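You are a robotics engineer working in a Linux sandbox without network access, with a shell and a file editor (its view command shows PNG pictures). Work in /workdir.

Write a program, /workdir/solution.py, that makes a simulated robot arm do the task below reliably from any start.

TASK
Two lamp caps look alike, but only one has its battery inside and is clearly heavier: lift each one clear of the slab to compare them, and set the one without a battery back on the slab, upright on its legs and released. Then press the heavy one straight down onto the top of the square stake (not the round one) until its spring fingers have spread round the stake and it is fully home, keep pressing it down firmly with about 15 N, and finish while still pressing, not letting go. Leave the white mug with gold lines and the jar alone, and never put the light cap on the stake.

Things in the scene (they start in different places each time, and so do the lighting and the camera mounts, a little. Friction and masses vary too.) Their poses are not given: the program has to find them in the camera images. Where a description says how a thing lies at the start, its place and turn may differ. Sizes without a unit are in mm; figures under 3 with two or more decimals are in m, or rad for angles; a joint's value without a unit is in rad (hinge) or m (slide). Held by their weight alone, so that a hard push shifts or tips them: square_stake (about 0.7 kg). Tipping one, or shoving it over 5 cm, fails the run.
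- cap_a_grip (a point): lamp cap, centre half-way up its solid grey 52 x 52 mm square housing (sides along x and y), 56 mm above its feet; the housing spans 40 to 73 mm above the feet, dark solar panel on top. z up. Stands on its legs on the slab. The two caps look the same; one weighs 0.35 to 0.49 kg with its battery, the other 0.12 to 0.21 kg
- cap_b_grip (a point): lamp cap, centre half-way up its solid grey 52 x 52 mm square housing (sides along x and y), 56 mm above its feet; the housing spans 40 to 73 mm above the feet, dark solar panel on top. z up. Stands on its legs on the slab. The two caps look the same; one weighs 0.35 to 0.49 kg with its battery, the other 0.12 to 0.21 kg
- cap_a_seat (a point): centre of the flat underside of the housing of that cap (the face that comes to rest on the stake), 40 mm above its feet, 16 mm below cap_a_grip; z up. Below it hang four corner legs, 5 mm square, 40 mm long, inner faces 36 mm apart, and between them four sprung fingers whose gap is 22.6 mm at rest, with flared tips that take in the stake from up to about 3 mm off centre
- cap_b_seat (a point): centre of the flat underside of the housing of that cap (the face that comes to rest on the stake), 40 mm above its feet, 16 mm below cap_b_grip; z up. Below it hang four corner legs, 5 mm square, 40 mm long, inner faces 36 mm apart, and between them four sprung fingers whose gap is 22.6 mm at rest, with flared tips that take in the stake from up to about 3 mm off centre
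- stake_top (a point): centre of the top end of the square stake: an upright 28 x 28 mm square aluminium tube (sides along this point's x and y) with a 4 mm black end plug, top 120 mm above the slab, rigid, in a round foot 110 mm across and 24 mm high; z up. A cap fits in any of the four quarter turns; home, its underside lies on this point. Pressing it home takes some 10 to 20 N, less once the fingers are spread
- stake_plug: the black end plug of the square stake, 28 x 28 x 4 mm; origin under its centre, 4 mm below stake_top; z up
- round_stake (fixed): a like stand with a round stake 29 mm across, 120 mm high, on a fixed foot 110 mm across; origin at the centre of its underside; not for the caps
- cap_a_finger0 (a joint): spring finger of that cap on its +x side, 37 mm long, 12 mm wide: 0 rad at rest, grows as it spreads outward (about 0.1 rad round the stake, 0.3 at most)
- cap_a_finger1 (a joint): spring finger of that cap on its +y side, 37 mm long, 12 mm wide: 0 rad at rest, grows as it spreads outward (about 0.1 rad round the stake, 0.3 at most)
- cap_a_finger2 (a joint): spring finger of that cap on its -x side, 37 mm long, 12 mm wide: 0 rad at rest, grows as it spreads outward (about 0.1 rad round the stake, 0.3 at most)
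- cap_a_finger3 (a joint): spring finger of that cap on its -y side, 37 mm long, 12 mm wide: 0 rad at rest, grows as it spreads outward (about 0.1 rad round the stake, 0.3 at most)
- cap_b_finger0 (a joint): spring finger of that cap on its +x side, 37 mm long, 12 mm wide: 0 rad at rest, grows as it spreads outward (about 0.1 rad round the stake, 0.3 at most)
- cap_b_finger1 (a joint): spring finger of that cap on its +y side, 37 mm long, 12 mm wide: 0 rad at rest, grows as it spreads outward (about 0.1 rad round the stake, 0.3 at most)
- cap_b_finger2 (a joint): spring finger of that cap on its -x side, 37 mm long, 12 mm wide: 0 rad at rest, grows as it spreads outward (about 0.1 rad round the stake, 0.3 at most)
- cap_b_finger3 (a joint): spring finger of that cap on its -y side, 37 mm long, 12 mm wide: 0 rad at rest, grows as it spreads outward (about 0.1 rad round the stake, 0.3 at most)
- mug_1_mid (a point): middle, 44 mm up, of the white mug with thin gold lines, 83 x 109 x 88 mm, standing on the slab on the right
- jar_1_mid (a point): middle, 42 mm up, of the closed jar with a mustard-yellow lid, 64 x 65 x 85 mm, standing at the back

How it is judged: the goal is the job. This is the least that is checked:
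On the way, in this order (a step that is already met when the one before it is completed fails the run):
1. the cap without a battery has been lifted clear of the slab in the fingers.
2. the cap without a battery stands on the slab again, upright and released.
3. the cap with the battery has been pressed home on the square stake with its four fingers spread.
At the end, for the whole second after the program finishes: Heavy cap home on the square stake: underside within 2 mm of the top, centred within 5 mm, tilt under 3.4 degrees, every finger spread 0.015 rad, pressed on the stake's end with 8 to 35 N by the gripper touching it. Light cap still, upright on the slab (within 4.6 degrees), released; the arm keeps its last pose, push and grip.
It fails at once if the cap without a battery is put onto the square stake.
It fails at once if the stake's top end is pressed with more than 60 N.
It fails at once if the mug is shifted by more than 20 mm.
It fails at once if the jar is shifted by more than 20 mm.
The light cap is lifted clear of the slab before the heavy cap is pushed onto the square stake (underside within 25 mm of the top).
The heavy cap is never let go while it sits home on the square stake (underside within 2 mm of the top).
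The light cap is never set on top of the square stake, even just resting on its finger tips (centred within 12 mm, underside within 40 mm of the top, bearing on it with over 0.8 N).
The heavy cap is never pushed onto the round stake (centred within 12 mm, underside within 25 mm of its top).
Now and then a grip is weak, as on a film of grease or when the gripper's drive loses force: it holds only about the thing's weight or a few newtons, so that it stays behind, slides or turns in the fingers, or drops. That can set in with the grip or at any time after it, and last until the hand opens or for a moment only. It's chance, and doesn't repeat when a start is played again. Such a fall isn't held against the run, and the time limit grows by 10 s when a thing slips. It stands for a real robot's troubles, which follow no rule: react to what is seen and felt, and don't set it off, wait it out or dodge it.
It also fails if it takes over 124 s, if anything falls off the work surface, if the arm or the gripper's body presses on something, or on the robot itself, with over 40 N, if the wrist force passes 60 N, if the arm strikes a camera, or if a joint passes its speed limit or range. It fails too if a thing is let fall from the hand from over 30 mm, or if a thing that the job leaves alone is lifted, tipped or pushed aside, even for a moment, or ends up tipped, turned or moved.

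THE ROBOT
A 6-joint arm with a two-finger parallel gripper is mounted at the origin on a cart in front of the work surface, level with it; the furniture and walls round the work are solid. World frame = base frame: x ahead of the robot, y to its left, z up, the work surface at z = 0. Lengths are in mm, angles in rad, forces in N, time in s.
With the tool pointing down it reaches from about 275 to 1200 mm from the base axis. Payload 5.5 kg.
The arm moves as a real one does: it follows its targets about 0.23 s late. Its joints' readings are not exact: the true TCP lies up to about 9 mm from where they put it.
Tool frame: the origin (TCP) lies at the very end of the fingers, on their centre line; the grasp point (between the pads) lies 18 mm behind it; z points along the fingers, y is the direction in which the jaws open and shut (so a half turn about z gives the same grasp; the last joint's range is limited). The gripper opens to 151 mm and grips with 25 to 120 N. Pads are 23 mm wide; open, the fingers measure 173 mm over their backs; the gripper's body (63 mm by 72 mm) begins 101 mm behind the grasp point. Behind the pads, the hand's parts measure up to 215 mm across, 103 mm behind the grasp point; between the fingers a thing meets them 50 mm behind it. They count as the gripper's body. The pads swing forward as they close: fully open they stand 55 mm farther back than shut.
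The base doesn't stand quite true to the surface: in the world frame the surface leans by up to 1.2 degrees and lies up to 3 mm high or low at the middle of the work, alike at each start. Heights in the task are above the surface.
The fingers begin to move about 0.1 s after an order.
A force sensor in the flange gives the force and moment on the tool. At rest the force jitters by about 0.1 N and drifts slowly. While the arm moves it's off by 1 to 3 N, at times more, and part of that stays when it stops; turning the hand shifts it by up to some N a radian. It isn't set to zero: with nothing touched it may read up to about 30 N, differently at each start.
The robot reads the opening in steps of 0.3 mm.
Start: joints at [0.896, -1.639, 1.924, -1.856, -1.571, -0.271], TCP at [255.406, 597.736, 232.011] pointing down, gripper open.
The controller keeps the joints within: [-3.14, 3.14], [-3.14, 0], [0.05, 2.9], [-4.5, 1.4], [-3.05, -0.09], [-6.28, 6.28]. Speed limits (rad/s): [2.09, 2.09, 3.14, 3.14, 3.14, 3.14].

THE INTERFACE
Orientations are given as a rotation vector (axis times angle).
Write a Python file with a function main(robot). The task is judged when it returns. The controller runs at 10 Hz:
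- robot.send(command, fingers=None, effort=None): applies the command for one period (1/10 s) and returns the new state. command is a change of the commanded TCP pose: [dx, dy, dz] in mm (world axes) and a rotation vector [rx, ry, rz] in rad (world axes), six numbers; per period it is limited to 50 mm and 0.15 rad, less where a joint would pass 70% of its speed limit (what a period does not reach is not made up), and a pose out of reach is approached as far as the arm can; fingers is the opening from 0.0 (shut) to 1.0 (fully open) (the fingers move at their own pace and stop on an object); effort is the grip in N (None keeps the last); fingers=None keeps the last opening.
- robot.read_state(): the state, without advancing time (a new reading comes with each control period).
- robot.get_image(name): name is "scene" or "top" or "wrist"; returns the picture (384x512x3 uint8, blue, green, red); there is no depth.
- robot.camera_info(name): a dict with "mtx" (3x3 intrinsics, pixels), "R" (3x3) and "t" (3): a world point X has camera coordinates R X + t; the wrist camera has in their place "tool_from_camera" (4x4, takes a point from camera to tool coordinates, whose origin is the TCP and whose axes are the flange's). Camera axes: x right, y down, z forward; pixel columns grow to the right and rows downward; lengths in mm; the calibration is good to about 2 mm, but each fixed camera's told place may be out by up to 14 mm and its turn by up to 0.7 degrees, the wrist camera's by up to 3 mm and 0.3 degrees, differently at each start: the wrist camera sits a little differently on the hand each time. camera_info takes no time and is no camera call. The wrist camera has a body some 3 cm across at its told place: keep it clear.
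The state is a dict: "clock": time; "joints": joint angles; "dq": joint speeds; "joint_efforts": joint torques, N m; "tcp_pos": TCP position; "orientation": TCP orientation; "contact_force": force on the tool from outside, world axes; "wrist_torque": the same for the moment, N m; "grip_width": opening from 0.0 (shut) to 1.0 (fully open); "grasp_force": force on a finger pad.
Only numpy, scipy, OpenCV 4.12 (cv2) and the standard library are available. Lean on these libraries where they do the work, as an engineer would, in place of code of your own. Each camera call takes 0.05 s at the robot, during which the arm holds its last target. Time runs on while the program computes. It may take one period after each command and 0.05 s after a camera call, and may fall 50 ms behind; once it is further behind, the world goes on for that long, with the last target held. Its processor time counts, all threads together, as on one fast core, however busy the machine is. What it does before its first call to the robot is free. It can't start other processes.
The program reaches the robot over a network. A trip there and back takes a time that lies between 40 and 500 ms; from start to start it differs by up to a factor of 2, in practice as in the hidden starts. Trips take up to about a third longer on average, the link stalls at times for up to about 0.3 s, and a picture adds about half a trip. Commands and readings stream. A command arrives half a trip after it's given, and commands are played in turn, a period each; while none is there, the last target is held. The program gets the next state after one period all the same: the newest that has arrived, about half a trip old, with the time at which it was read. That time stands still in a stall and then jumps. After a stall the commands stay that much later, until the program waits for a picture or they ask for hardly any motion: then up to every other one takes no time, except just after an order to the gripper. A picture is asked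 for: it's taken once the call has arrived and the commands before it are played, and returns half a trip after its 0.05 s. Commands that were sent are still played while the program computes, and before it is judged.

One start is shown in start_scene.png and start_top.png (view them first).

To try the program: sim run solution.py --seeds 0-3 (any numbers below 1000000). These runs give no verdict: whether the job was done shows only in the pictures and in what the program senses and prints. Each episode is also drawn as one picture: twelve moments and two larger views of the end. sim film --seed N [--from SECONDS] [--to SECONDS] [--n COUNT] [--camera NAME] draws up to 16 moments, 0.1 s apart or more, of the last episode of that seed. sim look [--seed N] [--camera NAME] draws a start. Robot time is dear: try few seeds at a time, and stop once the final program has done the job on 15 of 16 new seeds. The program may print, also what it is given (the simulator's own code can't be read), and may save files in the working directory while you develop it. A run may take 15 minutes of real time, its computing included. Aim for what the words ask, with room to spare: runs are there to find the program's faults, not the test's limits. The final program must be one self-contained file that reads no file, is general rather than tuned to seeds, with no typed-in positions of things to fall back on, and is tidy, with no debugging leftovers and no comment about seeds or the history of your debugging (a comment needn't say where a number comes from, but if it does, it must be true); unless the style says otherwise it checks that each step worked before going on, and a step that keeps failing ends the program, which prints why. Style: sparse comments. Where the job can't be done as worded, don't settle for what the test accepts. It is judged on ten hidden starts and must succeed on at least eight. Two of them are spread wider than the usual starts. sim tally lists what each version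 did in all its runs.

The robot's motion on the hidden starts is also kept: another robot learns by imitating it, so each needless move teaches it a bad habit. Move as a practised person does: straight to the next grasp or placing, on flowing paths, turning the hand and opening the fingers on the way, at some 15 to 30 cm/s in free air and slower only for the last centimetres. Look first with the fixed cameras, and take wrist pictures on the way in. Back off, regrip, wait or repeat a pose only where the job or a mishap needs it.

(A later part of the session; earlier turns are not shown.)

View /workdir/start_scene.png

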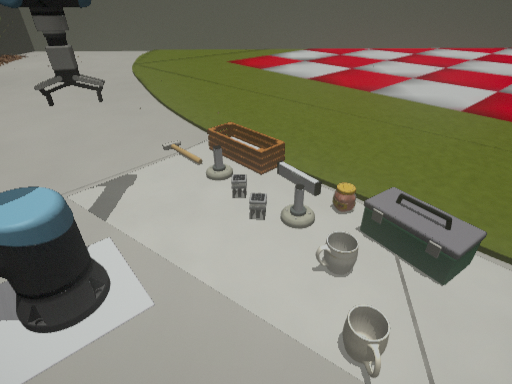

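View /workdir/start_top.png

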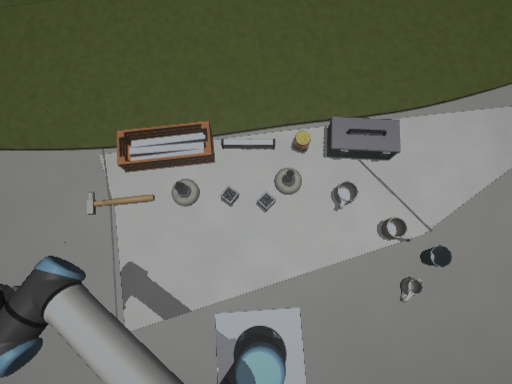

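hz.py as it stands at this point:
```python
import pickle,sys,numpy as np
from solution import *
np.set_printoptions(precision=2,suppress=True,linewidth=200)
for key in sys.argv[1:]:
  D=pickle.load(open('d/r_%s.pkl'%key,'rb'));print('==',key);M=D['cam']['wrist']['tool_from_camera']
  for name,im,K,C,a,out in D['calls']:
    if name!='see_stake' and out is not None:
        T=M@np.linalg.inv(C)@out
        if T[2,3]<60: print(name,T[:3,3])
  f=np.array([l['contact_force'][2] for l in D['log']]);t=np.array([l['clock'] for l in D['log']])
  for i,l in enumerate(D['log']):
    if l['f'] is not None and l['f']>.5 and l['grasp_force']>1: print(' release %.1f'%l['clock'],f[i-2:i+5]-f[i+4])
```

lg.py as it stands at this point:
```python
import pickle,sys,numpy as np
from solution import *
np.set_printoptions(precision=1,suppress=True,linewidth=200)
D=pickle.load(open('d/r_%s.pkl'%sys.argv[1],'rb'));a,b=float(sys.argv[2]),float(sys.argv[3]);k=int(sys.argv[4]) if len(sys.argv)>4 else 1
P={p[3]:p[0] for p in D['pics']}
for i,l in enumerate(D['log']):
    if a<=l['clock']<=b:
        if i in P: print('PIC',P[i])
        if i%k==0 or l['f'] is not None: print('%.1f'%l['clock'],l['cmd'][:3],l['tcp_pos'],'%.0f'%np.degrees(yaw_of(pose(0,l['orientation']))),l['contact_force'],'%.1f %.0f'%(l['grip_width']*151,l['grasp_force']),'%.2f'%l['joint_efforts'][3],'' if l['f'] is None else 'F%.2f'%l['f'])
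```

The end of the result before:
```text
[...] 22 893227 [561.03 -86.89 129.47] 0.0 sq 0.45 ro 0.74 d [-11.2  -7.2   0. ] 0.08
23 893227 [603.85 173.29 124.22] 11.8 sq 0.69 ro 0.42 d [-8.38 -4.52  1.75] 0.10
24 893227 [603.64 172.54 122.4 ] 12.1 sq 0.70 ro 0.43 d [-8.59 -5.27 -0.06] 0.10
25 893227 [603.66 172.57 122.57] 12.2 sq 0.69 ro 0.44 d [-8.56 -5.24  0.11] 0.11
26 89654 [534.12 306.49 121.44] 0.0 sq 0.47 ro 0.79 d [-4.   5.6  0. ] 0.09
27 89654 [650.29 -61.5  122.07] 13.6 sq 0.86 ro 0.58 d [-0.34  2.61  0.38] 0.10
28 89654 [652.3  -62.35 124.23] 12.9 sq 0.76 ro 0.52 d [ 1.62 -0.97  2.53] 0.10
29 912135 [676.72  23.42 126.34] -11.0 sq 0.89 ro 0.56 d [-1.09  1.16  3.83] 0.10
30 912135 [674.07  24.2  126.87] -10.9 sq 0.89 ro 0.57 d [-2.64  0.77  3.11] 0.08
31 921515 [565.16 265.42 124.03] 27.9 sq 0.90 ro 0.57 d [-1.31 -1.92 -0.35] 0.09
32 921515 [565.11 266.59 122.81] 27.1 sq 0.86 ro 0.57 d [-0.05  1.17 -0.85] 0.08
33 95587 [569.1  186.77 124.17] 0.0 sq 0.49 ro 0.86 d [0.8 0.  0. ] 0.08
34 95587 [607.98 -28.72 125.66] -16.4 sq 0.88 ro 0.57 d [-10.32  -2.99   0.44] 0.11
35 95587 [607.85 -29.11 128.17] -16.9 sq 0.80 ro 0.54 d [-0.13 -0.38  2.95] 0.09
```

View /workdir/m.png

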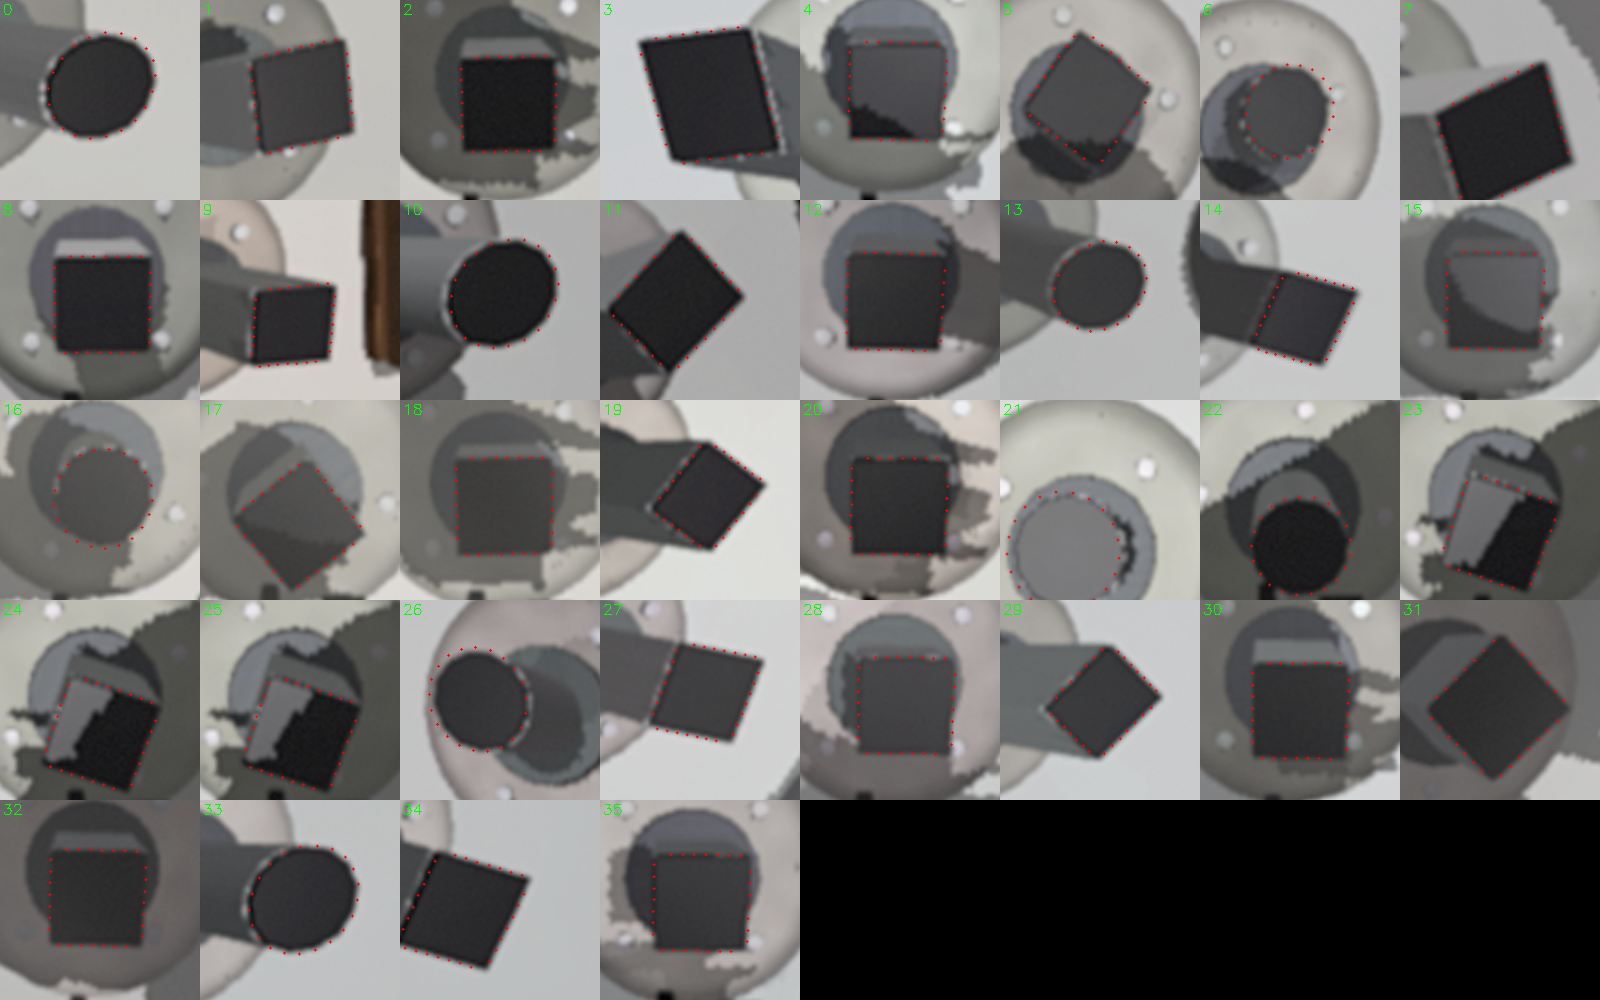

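```bash
cd /workdir; grep -A300 "^seed 11: " o.txt | grep -m1 -A62 drop;  grep -A300 "^seed 15: " o.txt | grep -m1 -A52 drop; python3 hz.py 187517 275345 212731 912135 921515 554015 | grep -v see_; python3 lg.py 554015 0 21 2
```

```text
    drop 12.399280241395198 28.68920330895106 27.637464230062175
    P 26.61 24.3 27.06 [0.1 0.6 5. ] [-0.04  0.06] 50.3 91
    P 26.71 22.4 26.56 [0.1 0.5 3.7] [-0.04  0.06] 50.3 91
    P 26.81 19.4 26.19 [0.3 0.4 3.4] [-0.04  0.07] 50.3 91
    P 26.91 15.7 25.81 [0.4 0.5 3.5] [-0.04  0.07] 50.3 91
    P 27.01 11.7 25.32 [0.3 0.7 3.7] [-0.04  0.07] 50.3 91
    P 27.11 8.0 24.35 [-0.   0.6  4. ] [-0.03  0.07] 50.3 91
    P 27.21 5.0 22.58 [0.1 0.6 3.4] [-0.03  0.07] 50.3 91
    P 27.31 3.1 19.94 [-0.   0.   3.6] [-0.03  0.08] 50.3 91
    P 27.41 2.4 16.70 [0.  0.5 3.5] [-0.03  0.08] 50.3 91
    P 27.51 2.1 13.17 [-0.1  0.2  3.2] [-0.03  0.08] 50.3 91
    P 27.61 1.8 9.75 [-0.  -0.3  3.2] [-0.03  0.08] 50.3 91
    P 27.71 1.5 6.83 [0.3 0.4 3.1] [-0.03  0.08] 50.3 91
    P 27.81 1.2 4.75 [-0.1  0.2  3.1] [-0.03  0.08] 50.3 91
    P 27.91 0.9 3.50 [0.2 0.6 3. ] [-0.03  0.08] 50.3 91
    P 28.01 0.6 2.75 [0.2 0.6 3. ] [-0.03  0.08] 50.3 91
    P 28.11 0.4 2.25 [0.1 0.6 3.3] [-0.03  0.09] 50.3 91
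    P 28.21 0.4 1.95 [-1.1  1.8  7.5] [-0.03  0.09] 50.3 91
    P 28.31 0.2 1.87 [-2.1  2.6 11.7] [-0.04  0.1 ] 50.3 91
    P 28.41 0.1 1.81 [-2.7  2.9 14.6] [-0.04  0.11] 50.3 92
    P 28.51 -0.0 1.78 [-2.8  3.1 16.3] [-0.05  0.12] 50.3 92
    P 28.61 -0.1 1.76 [-2.5  2.5 17.4] [-0.07  0.13] 50.3 92
    P 28.71 -0.1 1.73 [-2.1  2.3 18.4] [-0.08  0.14] 50.3 92
    P 28.81 -0.1 1.71 [-2.   2.  19.4] [-0.08  0.15] 50.3 92
    P 28.91 -0.2 1.69 [-1.9  2.1 20.4] [-0.09  0.16] 50.3 92
    home 1.6905806730099435 1.8892033089510605
    P 29.52 -0.9 1.65 [-2.2  2.1 22.8] [-0.1   0.17] 50.3 93
    P 29.62 -1.5 1.66 [-2.1  2.  22.8] [-0.11  0.17] 50.3 93
    P 29.72 -1.5 1.65 [-2.3  2.1 22.7] [-0.12  0.18] 50.3 93
    P 29.82 -1.6 1.64 [-2.6  2.4 23.8] [-0.13  0.19] 50.3 93
    P 29.92 -1.6 1.57 [-4.9  4.8 30.4] [-0.14  0.2 ] 50.3 93
    P 30.02 0.1 1.48 [-8.8  8.5 39.1] [-0.16  0.22] 50.3 94
    P 30.62 -0.1 1.69 [ 3.4 -2.9 13.8] [-0.15  0.21] 50.3 92
    P 30.72 -0.1 1.71 [ 3.4 -3.3 13. ] [-0.13  0.2 ] 50.3 92
    P 30.82 -0.1 1.71 [ 3.3 -3.2 13.1] [-0.12  0.18] 50.3 92
    P 30.92 -0.2 1.72 [ 3.4 -3.1 13.2] [-0.11  0.17] 50.3 92
    P 31.02 -0.2 1.68 [ 1.4 -0.8 16.9] [-0.09  0.16] 50.3 92
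    P 31.12 -0.2 1.66 [-0.8  0.9 20.2] [-0.09  0.16] 50.3 92
    P 31.22 -0.2 1.65 [-2.   2.4 22.3] [-0.09  0.16] 50.3 93
    P 31.32 -0.2 1.64 [-3.2  3.3 23.8] [-0.1   0.17] 50.3 93
    P 31.42 -0.2 1.63 [-3.6  4.1 24.8] [-0.11  0.18] 50.3 93
    P 31.52 -0.2 1.62 [-4.3  4.3 25.6] [-0.13  0.2 ] 50.3 93
    P 31.62 -0.2 1.63 [-4.6  4.9 26.4] [-0.14  0.22] 50.3 93
    P 31.72 -0.1 1.62 [-4.7  4.8 26.7] [-0.16  0.24] 50.3 93
    P 31.82 -0.1 1.63 [-4.7  4.7 26.2] [-0.18  0.26] 50.3 93
    P 31.92 -0.1 1.63 [-4.2  4.5 25.8] [-0.2   0.27] 50.3 93
    P 32.02 -0.0 1.63 [-4.2  4.1 25.3] [-0.22  0.29] 50.3 93
    P 32.12 -0.0 1.64 [-3.5  3.7 24.4] [-0.23  0.31] 50.3 93
    P 32.22 0.0 1.64 [-2.9  3.3 23.4] [-0.25  0.32] 50.3 93
    P 32.32 0.1 1.65 [-2.2  2.6 22.3] [-0.26  0.34] 50.3 93
    P 32.42 0.1 1.66 [-2.   2.1 21.5] [-0.27  0.35] 50.3 93
    P 32.52 0.1 1.67 [-1.5  1.6 20.2] [-0.28  0.36] 50.3 93
    P 32.62 0.1 1.67 [-0.9  1.1 19.4] [-0.28  0.36] 50.3 93
    P 32.71 0.1 1.68 [-0.4  0.6 18.9] [-0.29  0.37] 50.3 93
    P 32.82 0.1 1.69 [-0.1  0.2 17.8] [-0.29  0.37] 50.3 93
    home 1.6859324440235746 1.6598428875035687
    the heavy cap is home and held down
    key 275345
seed 12: ran (31.32 s, 0.24 s of it while the program computed)
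  peaks (forces smoothed over 0.04 s; joint_speed as a share of its limit): {'wrist_N': 16.77, 'joint_speed': 0.29}
  printed:
    weights: 4.4 N and 2.0 N
    P 23.93 41.0 53.02 [1.  0.7 0.5] [0. 0.] 50.3 84
    drop 11.40368579908094 24.38264825928745 22.83750824541484
    P 27.85 19.5 22.24 [-1.   0.5  3.2] [-0.09  0.07] 49.7 92
    P 27.95 17.6 21.80 [-0.9 -0.   3. ] [-0.09  0.07] 49.7 92
    P 28.04 14.7 21.46 [-0.7  0.2  3.1] [-0.1   0.07] 49.7 92
    P 28.15 11.1 20.99 [-0.8  0.3  2.8] [-0.1   0.07] 49.7 92
    P 28.25 7.2 20.42 [-0.8  0.4  2.7] [-0.1   0.07] 49.7 92
    P 28.35 3.6 19.40 [-0.5  0.3  3.1] [-0.11  0.07] 49.7 92
    P 28.45 0.7 17.57 [-0.8 -0.3  2.6] [-0.11  0.07] 49.7 92
    P 28.55 -1.3 14.96 [-0.9  0.4  3. ] [-0.11  0.07] 49.7 92
    P 28.65 -1.9 11.75 [-1.4  0.6  3. ] [-0.11  0.07] 49.7 92
    P 28.74 -2.2 8.58 [-1.2  0.3  2.9] [-0.12  0.08] 49.7 92
    P 28.85 -2.5 4.97 [-1.2  0.4  2.5] [-0.12  0.08] 49.7 92
    P 28.95 -2.8 2.17 [-0.8 -0.   2.4] [-0.13  0.08] 49.7 92
    P 29.05 -3.1 0.21 [-1.3 -0.3  2.5] [-0.13  0.08] 49.7 92
    P 29.15 -3.4 -0.97 [-1.2 -0.3  2.6] [-0.14  0.08] 49.7 92
    P 29.25 -3.7 -1.68 [-1.1 -0.2  2.4] [-0.14  0.08] 49.7 92
    P 29.35 -3.9 -2.15 [-1.1 -0.3  2.3] [-0.15  0.08] 49.7 92
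    P 29.45 -4.0 -2.46 [-1.9  0.4  5.7] [-0.15  0.07] 49.7 92
    P 29.55 -4.3 -2.53 [-2.9  1.   9.3] [-0.16  0.08] 49.7 92
    P 29.65 -4.4 -2.59 [-3.2  1.2 11.8] [-0.17  0.08] 49.7 93
    P 29.75 -4.4 -2.63 [-3.   0.8 13.7] [-0.18  0.08] 49.7 93
    P 29.85 -4.5 -2.66 [-2.5  0.5 14.3] [-0.2   0.09] 49.7 93
    P 29.95 -4.6 -2.69 [-2.5  0.4 15.9] [-0.21  0.09] 49.7 93
    P 30.05 -4.6 -2.72 [-1.8  0.1 16.9] [-0.22  0.09] 49.7 93
    P 30.15 -4.6 -2.74 [-1.8  0.3 17.6] [-0.22  0.09] 49.7 93
    P 30.24 -4.7 -2.75 [-2.3  0.5 18.9] [-0.23  0.09] 49.7 93
    P 30.35 -4.7 -2.76 [-2.6  0.9 20. ] [-0.24  0.09] 49.7 93
    P 30.45 -4.7 -2.77 [-3.1  1.1 20.7] [-0.25  0.1 ] 49.7 93
    home -2.772451254316665 -2.417351740712551
    P 31.04 -5.4 -2.79 [-3.8  1.6 22.8] [-0.27  0.1 ] 49.7 94
    P 31.15 -6.0 -2.80 [-3.8  1.3 22.8] [-0.28  0.11] 49.7 94
    P 31.25 -6.0 -2.79 [-4.   1.5 22.7] [-0.3   0.12] 49.7 94
    P 31.34 -6.0 -2.80 [-4.   1.8 23.7] [-0.31  0.12] 49.7 94
    P 31.45 -6.0 -2.87 [-6.9  3.7 30. ] [-0.33  0.13] 49.7 94
    P 31.55 -4.3 -2.94 [-10.    6.1  37.4] [-0.36  0.14] 49.7 95
    P 32.14 -4.6 -2.75 [ 2.9 -3.  13.3] [-0.35  0.13] 49.7 93
    P 32.24 -4.6 -2.73 [ 2.8 -2.9 12.4] [-0.34  0.12] 49.7 93
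    P 32.34 -4.6 -2.73 [ 2.5 -2.9 12.2] [-0.32  0.11] 49.7 93
    P 32.45 -4.7 -2.73 [ 2.5 -2.8 12.5] [-0.31  0.1 ] 49.7 93
    P 32.55 -4.7 -2.76 [ 0.  -0.9 16.3] [-0.3   0.09] 49.7 93
    P 32.65 -4.7 -2.78 [-2.   0.7 19.5] [-0.3   0.08] 49.7 93
    P 32.75 -4.8 -2.79 [-3.4  1.8 21.5] [-0.31  0.09] 49.7 94
    P 32.85 -4.7 -2.80 [-4.5  2.5 22.9] [-0.33  0.09] 49.7 94
    P 32.95 -4.7 -2.80 [-5.2  3.  23.9] [-0.34  0.1 ] 49.7 94
    P 33.05 -4.7 -2.81 [-5.7  3.4 24.7] [-0.36  0.11] 49.7 94
    P 33.15 -4.7 -2.81 [-6.   3.7 25.3] [-0.39  0.13] 49.7 94
    P 33.25 -4.7 -2.81 [-5.9  3.7 25.3] [-0.41  0.14] 49.7 94
    P 33.34 -4.6 -2.81 [-5.9  3.7 25.1] [-0.43  0.16] 49.7 94
    P 33.44 -4.6 -2.81 [-5.7  3.5 24.8] [-0.46  0.17] 49.7 94
    P 33.55 -4.6 -2.81 [-5.4  3.2 24.4] [-0.48  0.19] 49.7 94
    P 33.64 -4.6 -2.80 [-4.7  2.7 23.8] [-0.5  0.2] 49.7 94
    P 33.74 -4.5 -2.80 [-4.3  2.3 23. ] [-0.52  0.21] 49.7 94
    P 33.85 -4.5 -2.79 [-3.7  2.1 21.9] [-0.54  0.22] 49.7 94
== 187517
 release 9.1 [-1.29 -1.11 -1.13 -1.23 -1.71 -0.17  0.  ]
== 275345
 release 6.5 [1.31 1.85 1.16 1.45 0.74 0.05 0.  ]
 release 11.1 [-1.86 -2.16 -2.12 -1.55 -1.7  -0.09  0.  ]
== 212731
 release 7.7 [-4.27 -4.02 -4.29  0.76 -0.36  0.02  0.  ]
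 release 16.1 [-2.57 -2.63 -2.04 -1.97 -0.41 -0.12  0.  ]
== 912135
 release 8.2 [-3.93 -3.66 -3.7  -3.87 -0.48  0.02  0.  ]
 release 15.7 [-1.71 -1.75 -1.76 -1.84  0.04  0.17  0.  ]
== 921515
 release 8.2 [-3.81 -3.77 -4.06 -1.88 -0.28 -0.04  0.  ]
 release 15.7 [-1.14 -1.02 -1.44 -1.26  0.04  0.09  0.  ]
== 554015
 release 6.6 [1.31 1.04 1.11 1.41 1.35 0.15 0.  ]
 release 12.0 [-2.13 -1.9  -1.9  -2.13 -1.85 -0.02  0.  ]
PIC top
0.6 [ 0.9 -2.6 -0.4] [255.4 597.7 232. ] 67 [-4.3 -3.6  8.2] 151.1 0 -4.51 F0.56
0.8 [  4.4 -12.9  -2.1] [255.4 597.7 232. ] 67 [-4.1 -3.8  8.2] 151.1 0 -4.52 
1.0 [  7.8 -22.5  -3.7] [255.9 596.5 231.8] 67 [-4.7 -2.8  7.8] 140.1 0 -4.49 
1.2 [  8.  -23.2  -3.8] [259.7 585.7 230.1] 66 [-4.1 -2.   8.2] 109.8 0 -4.45 
1.4 [  8.  -23.2  -3.8] [270.5 555.6 225.4] 65 [-4.6 -2.4  7.8] 83.9 0 -4.44 
1.6 [  8.  -23.2  -3.8] [285.4 513.8 218.7] 63 [-3.5 -5.   8.8] 83.9 0 -4.45 
1.8 [  8.  -23.2  -3.8] [301.3 468.3 211.3] 60 [-3.4 -3.   9.2] 83.9 0 -4.47 
2.0 [  8.  -23.2  -3.8] [317.3 422.2 203.7] 58 [-4.8 -3.6  9.1] 83.9 0 -4.49 
2.2 [  8.  -23.2  -3.8] [333.3 375.9 196.1] 56 [-4.2 -2.8  7.9] 83.9 0 -4.50 
2.4 [  6.9 -20.1  -3.3] [349.4 329.6 188.5] 54 [-3.8 -3.8  8. ] 83.9 0 -4.53 
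2.6 [  4.8 -13.9  -2.3] [365.4 283.4 180.8] 51 [-4.7 -3.7  8.9] 83.9 0 -4.55 
2.8 [ 2.7 -7.7 -1.3] [380.7 238.8 173.4] 49 [-4.  -3.5  7.6] 83.9 0 -4.55 
3.0 [ 0.6 -1.8 -0.3] [393.  201.9 167.3] 47 [-3.3 -4.4  8.1] 83.9 0 -4.48 
PIC wrist
3.6 [ 0.1 -0.2 -2.5] [407.1 158.7 160.2] 45 [-3.9 -4.1  8.5] 83.9 0 -4.47 F0.56
3.7 [ 0.3 -0.5 -7.6] [407.3 158.  160.1] 45 [-4.  -3.8  8.4] 83.9 0 -4.47 
3.9 [  0.7  -1.2 -17.8] [407.5 157.6 160. ] 45 [-4.1 -3.9  8.6] 83.9 0 -4.57 
4.1 [  0.7  -1.2 -17.5] [407.9 157.2 155.1] 45 [-3.7 -3.7  9.3] 83.9 0 -4.86 
4.3 [  0.5  -0.7 -11.1] [409.1 155.8 135.3] 43 [-3.4 -4.5  9.6] 83.9 0 -4.91 
4.5 [ 0.2 -0.3 -4.8] [410.6 153.6 102.1] 41 [-3.2 -4.5  8.4] 83.9 0 -4.44 
4.7 [0. 0. 0.] [411.6 151.6  71.6] 41 [-3.3 -4.7  8.6] 83.9 0 -4.20 
4.9 [0. 0. 0.] [412.  150.3  51.9] 41 [-2.4 -4.5  8.5] 83.9 0 -4.10 F0.00
5.1 [0. 0. 0.] [412.2 149.8  44. ] 41 [-3.2 -4.7  8.8] 83.9 0 -4.28 
5.3 [0. 0. 0.] [412.3 149.6  41.9] 41 [-3.3 -4.6  8.4] 68.3 0 -4.44 
5.5 [0. 0. 0.] [412.7 149.6  41.9] 41 [-5.6 -3.8 16.2] 51.4 25 -4.35 
5.7 [0. 0. 8.] [412.5 149.6  41.7] 41 [-2.9 -3.9  9.2] 51.7 16 -4.19 
5.9 [ 0.   0.  -4.4] [412.5 149.6  41.7] 41 [-3.1 -4.3  8.1] 51.7 14 -4.14 
6.1 [ 0.   0.  -0.5] [412.1 149.6  45.8] 41 [-3.7 -3.9  7.3] 51.7 12 -4.92 
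6.3 [ 0.   0.  -0.5] [412.5 149.6  47.7] 41 [-3.7 -3.7 10.4] 51.7 12 -4.65 
6.5 [0. 0. 0.] [412.4 149.6  44.9] 41 [-3.4 -3.9  9.8] 51.7 14 -4.39 
6.6 [0. 0. 0.] [412.4 149.6  44. ] 41 [-3.9 -3.7  9.9] 51.7 15 -4.40 F0.56
6.7 [0. 0. 0.] [412.4 149.6  43.3] 41 [-3.9 -3.7 10.2] 51.7 15 -4.44 
PIC wrist
7.4 [-0.9  2.4 -0.6] [412.3 149.6  41.9] 41 [-3.2 -4.2  9. ] 83.9 0 -4.48 F0.56
7.6 [0. 0. 0.] [412.3 149.6  41.9] 41 [-3.2 -4.2  8.8] 83.9 0 -4.48 
7.8 [0. 0. 0.] [412.  150.5  41.7] 41 [-3.3 -4.6  8.8] 83.9 0 -4.49 F0.00
8.0 [0. 0. 0.] [411.1 152.7  41.1] 41 [-3.8 -4.2  8.3] 83.9 0 -4.47 
8.2 [0. 0. 0.] [410.8 153.4  40.9] 41 [-3.5 -4.4  8.6] 68.3 0 -4.48 
8.4 [0. 0. 0.] [411.2 153.5  41.2] 41 [-4.2 -4.3 14. ] 51.4 25 -4.17 
8.6 [0. 0. 8.] [411.2 153.5  41.2] 41 [-4.1 -4.3 13.8] 51.4 25 -4.15 
8.8 [0.  0.  8.2] [411.1 153.5  41.2] 41 [-3.2 -4.9 11.6] 51.4 25 -3.90 
9.0 [0.  0.  1.6] [410.5 153.6  45.3] 41 [-3.6 -4.2  6.1] 51.4 26 -4.38 
9.2 [0. 0. 0.] [410.7 153.6  59. ] 41 [-3.2 -3.9  7.1] 51.4 26 -4.79 
9.4 [0. 0. 0.] [410.9 153.6  70.4] 41 [-3.5 -3.9  6.9] 51.4 26 -4.95 
9.6 [0. 0. 0.] [410.7 153.6  74.6] 41 [-3.4 -4.3  6.5] 51.4 26 -4.77 
9.8 [0. 0. 0.] [410.6 153.6  75.5] 41 [-3.6 -4.3  6.6] 51.4 26 -4.72 
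10.0 [0. 0. 0.] [410.6 153.6  75.7] 41 [-3.6 -4.2  6.4] 51.4 26 -4.68 
PIC wrist
10.7 [ 0.  0. -7.] [410.6 153.6  75.7] 41 [-3.6 -4.1  6.4] 51.4 26 -4.68 
10.9 [ 0.  0. -7.] [410.6 153.6  75.6] 41 [-3.6 -4.3  6.8] 51.4 26 -4.78 
11.1 [ 0.   0.  -1.4] [410.8 153.6  71.7] 41 [-3.5 -3.9  7.5] 51.4 26 -5.01 
11.3 [ 0.   0.  -0.5] [410.8 153.6  58.4] 41 [-3.3 -4.   7. ] 51.4 26 -4.56 
11.5 [ 0.   0.  -0.5] [410.6 153.6  48.4] 41 [-3.5 -4.4  6.7] 51.4 26 -4.48 
11.7 [ 0.   0.  -0.5] [410.6 153.6  44.8] 41 [-3.6 -4.6  7.1] 51.4 26 -4.62 
11.9 [0. 0. 0.] [410.6 153.6  43.2] 41 [-3.2 -4.6  7.2] 51.4 26 -4.67 
12.0 [0. 0. 0.] [410.6 153.6  42.6] 41 [-3.6 -4.3  7.2] 51.4 26 -4.67 F0.56
12.1 [0. 0. 0.] [410.6 153.6  42.2] 41 [-3.5 -4.4  6.9] 51.4 26 -4.68 
PIC wrist
12.8 [0.  0.  2.9] [410.8 153.6  41.3] 41 [-3.5 -4.5  9.1] 83.9 0 -4.49 F0.56
13.0 [ 0.   0.  13.9] [410.8 153.6  41.3] 41 [-3.3 -4.4  9.1] 83.9 0 -4.48 
13.2 [ 0.2 -1.6 24.2] [410.7 153.6  42.6] 41 [-3.3 -4.3  8.6] 83.9 0 -4.10 
13.4 [  2.1 -14.2  20.2] [410.7 153.6  54.9] 41 [-3.8 -4.5  7.1] 83.9 0 -3.95 
13.6 [  3.5 -23.1   8.7] [411.5 152.7  86. ] 41 [-4.5 -4.1  7. ] 83.9 0 -4.28 
13.8 [  3.6 -23.9   6.1] [414.  141.2 128.3] 40 [-3.5 -3.3  8.5] 83.9 0 -4.83 
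14.0 [  3.6 -23.9   6.1] [418.9 110.1 161.5] 40 [-4.2 -3.7  8.9] 83.9 0 -4.94 
14.2 [  3.6 -23.9   6.1] [425.2  66.8 180.4] 39 [-3.2 -4.7  8.3] 83.9 0 -4.70 
14.4 [  3.1 -20.7   5.3] [431.9  21.9 193.4] 39 [-2.4 -3.7  9. ] 83.9 0 -4.61 
14.6 [  2.1 -14.3   3.7] [439.3 -27.6 206.6] 38 [-4.2 -4.9  8.4] 83.9 0 -4.55 
14.8 [ 1.2 -8.   2. ] [445.7 -71.9 218.1] 37 [-3.1 -5.6  8. ] 83.9 0 -4.46 
15.0 [ 0.3 -1.8  0.5] [ 451.3 -112.   228.4] 37 [-2.6 -5.3  8.7] 83.9 0 -4.40 
PIC wrist
15.6 [-0.9 -1.3 -2.4] [ 457.2 -156.7  239.7] 36 [-3.5 -4.4  8.7] 83.9 0 -4.44 F0.56
15.7 [-2.7 -4.  -7.1] [ 457.3 -157.4  239.9] 36 [-3.3 -4.4  8.3] 83.9 0 -4.45 
15.9 [ -5.9  -8.7 -17. ] [ 457.3 -157.9  239.9] 36 [-3.2 -4.   8.5] 83.9 0 -4.52 
16.1 [ -4.8  -7.1 -23.7] [ 455.7 -160.6  235.4] 36 [-3.3 -3.8  9.8] 83.9 0 -4.72 
16.3 [ -1.6  -2.4 -22.2] [ 449.2 -170.9  216.7] 35 [-2.1 -4.  10.1] 83.9 0 -4.85 
16.5 [ -0.   -0.  -15.6] [ 439.9 -185.7  182.2] 33 [-2.6 -4.4  8.4] 83.9 0 -4.74 
16.7 [ 0.   0.  -8.7] [ 432.  -197.6  135.7] 31 [-3.8 -5.1  8.9] 83.9 0 -4.42 
16.9 [ 0.   0.  -1.8] [ 428.7 -201.8   95.7] 30 [-2.8 -4.5  8.2] 83.9 0 -4.20 
17.1 [0. 0. 0.] [ 427.7 -202.5   67.3] 30 [-2.9 -4.4  8.2] 83.9 0 -4.10 
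17.2 [0. 0. 0.] [ 427.5 -202.5   58.2] 30 [-3.2 -4.3  8.2] 83.9 0 -4.09 F0.00
17.3 [0. 0. 0.] [ 427.3 -202.4   52.3] 30 [-3.8 -4.4  7.9] 83.9 0 -4.14 
17.5 [0. 0. 0.] [ 427.3 -202.4   47.9] 30 [-3.3 -5.   8.8] 83.9 0 -4.36 
17.7 [0. 0. 0.] [ 427.3 -202.4   47. ] 30 [-8.3  2.4 16.9] 53.7 4 -4.95 
17.9 [0.  0.  2.7] [ 427.6 -202.8   47.2] 30 [-3.3 -4.5 13.8] 51.4 27 -3.73 
18.1 [0.  0.  9.5] [ 427.7 -202.8   47.2] 30 [-3.4 -4.4 14.4] 51.4 27 -3.77 
18.3 [0.  0.  4.9] [ 427.2 -202.3   47.7] 30 [-3.1 -4.9  3.4] 51.4 27 -4.77 
18.5 [0. 0. 0.] [ 427.  -202.1   57.3] 30 [-3.2 -4.9  4.4] 51.4 27 -4.79 
18.7 [0. 0. 0.] [ 427.2 -202.3   72.1] 30 [-2.8 -4.7  4.9] 51.4 27 -5.12 
18.9 [0. 0. 0.] [ 427.2 -202.3   79.3] 30 [-3.2 -4.8  4.9] 51.4 27 -5.03 
19.1 [0. 0. 0.] [ 427.1 -202.2   81. ] 30 [-3.3 -4.9  4.3] 51.4 27 -4.89 
19.3 [0. 0. 0.] [ 427.1 -202.2   81.3] 30 [-3.4 -4.8  4.1] 51.4 27 -4.90 
PIC wrist
20.0 [0.  0.  2.7] [ 427.1 -202.2   81.4] 30 [-3.5 -4.6  4.2] 51.4 27 -4.89 
20.1 [ 0.   0.  13.6] [ 427.1 -202.2   81.4] 30 [-3.4 -4.8  4.2] 51.4 27 -4.89 
20.4 [ 1.9 -1.7 23.7] [ 427.  -202.1   82.7] 30 [-3.2 -4.5  3.4] 49.7 91 -4.58 
20.6 [ 14.1 -12.4  15.3] [ 427.  -202.1   94.7] 30 [-3.5 -5.1  3.7] 49.7 91 -4.47 
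20.8 [ 18.4 -16.1   0.3] [ 428.3 -203.3  125.1] 30 [-3.6 -4.5  3.5] 49.7 91 -5.13 
20.9 [ 15.7 -13.8  -0.6] [ 439.3 -212.9  162.5] 29 [-4.  -3.7  6. ] 49.7 91 -5.91
```

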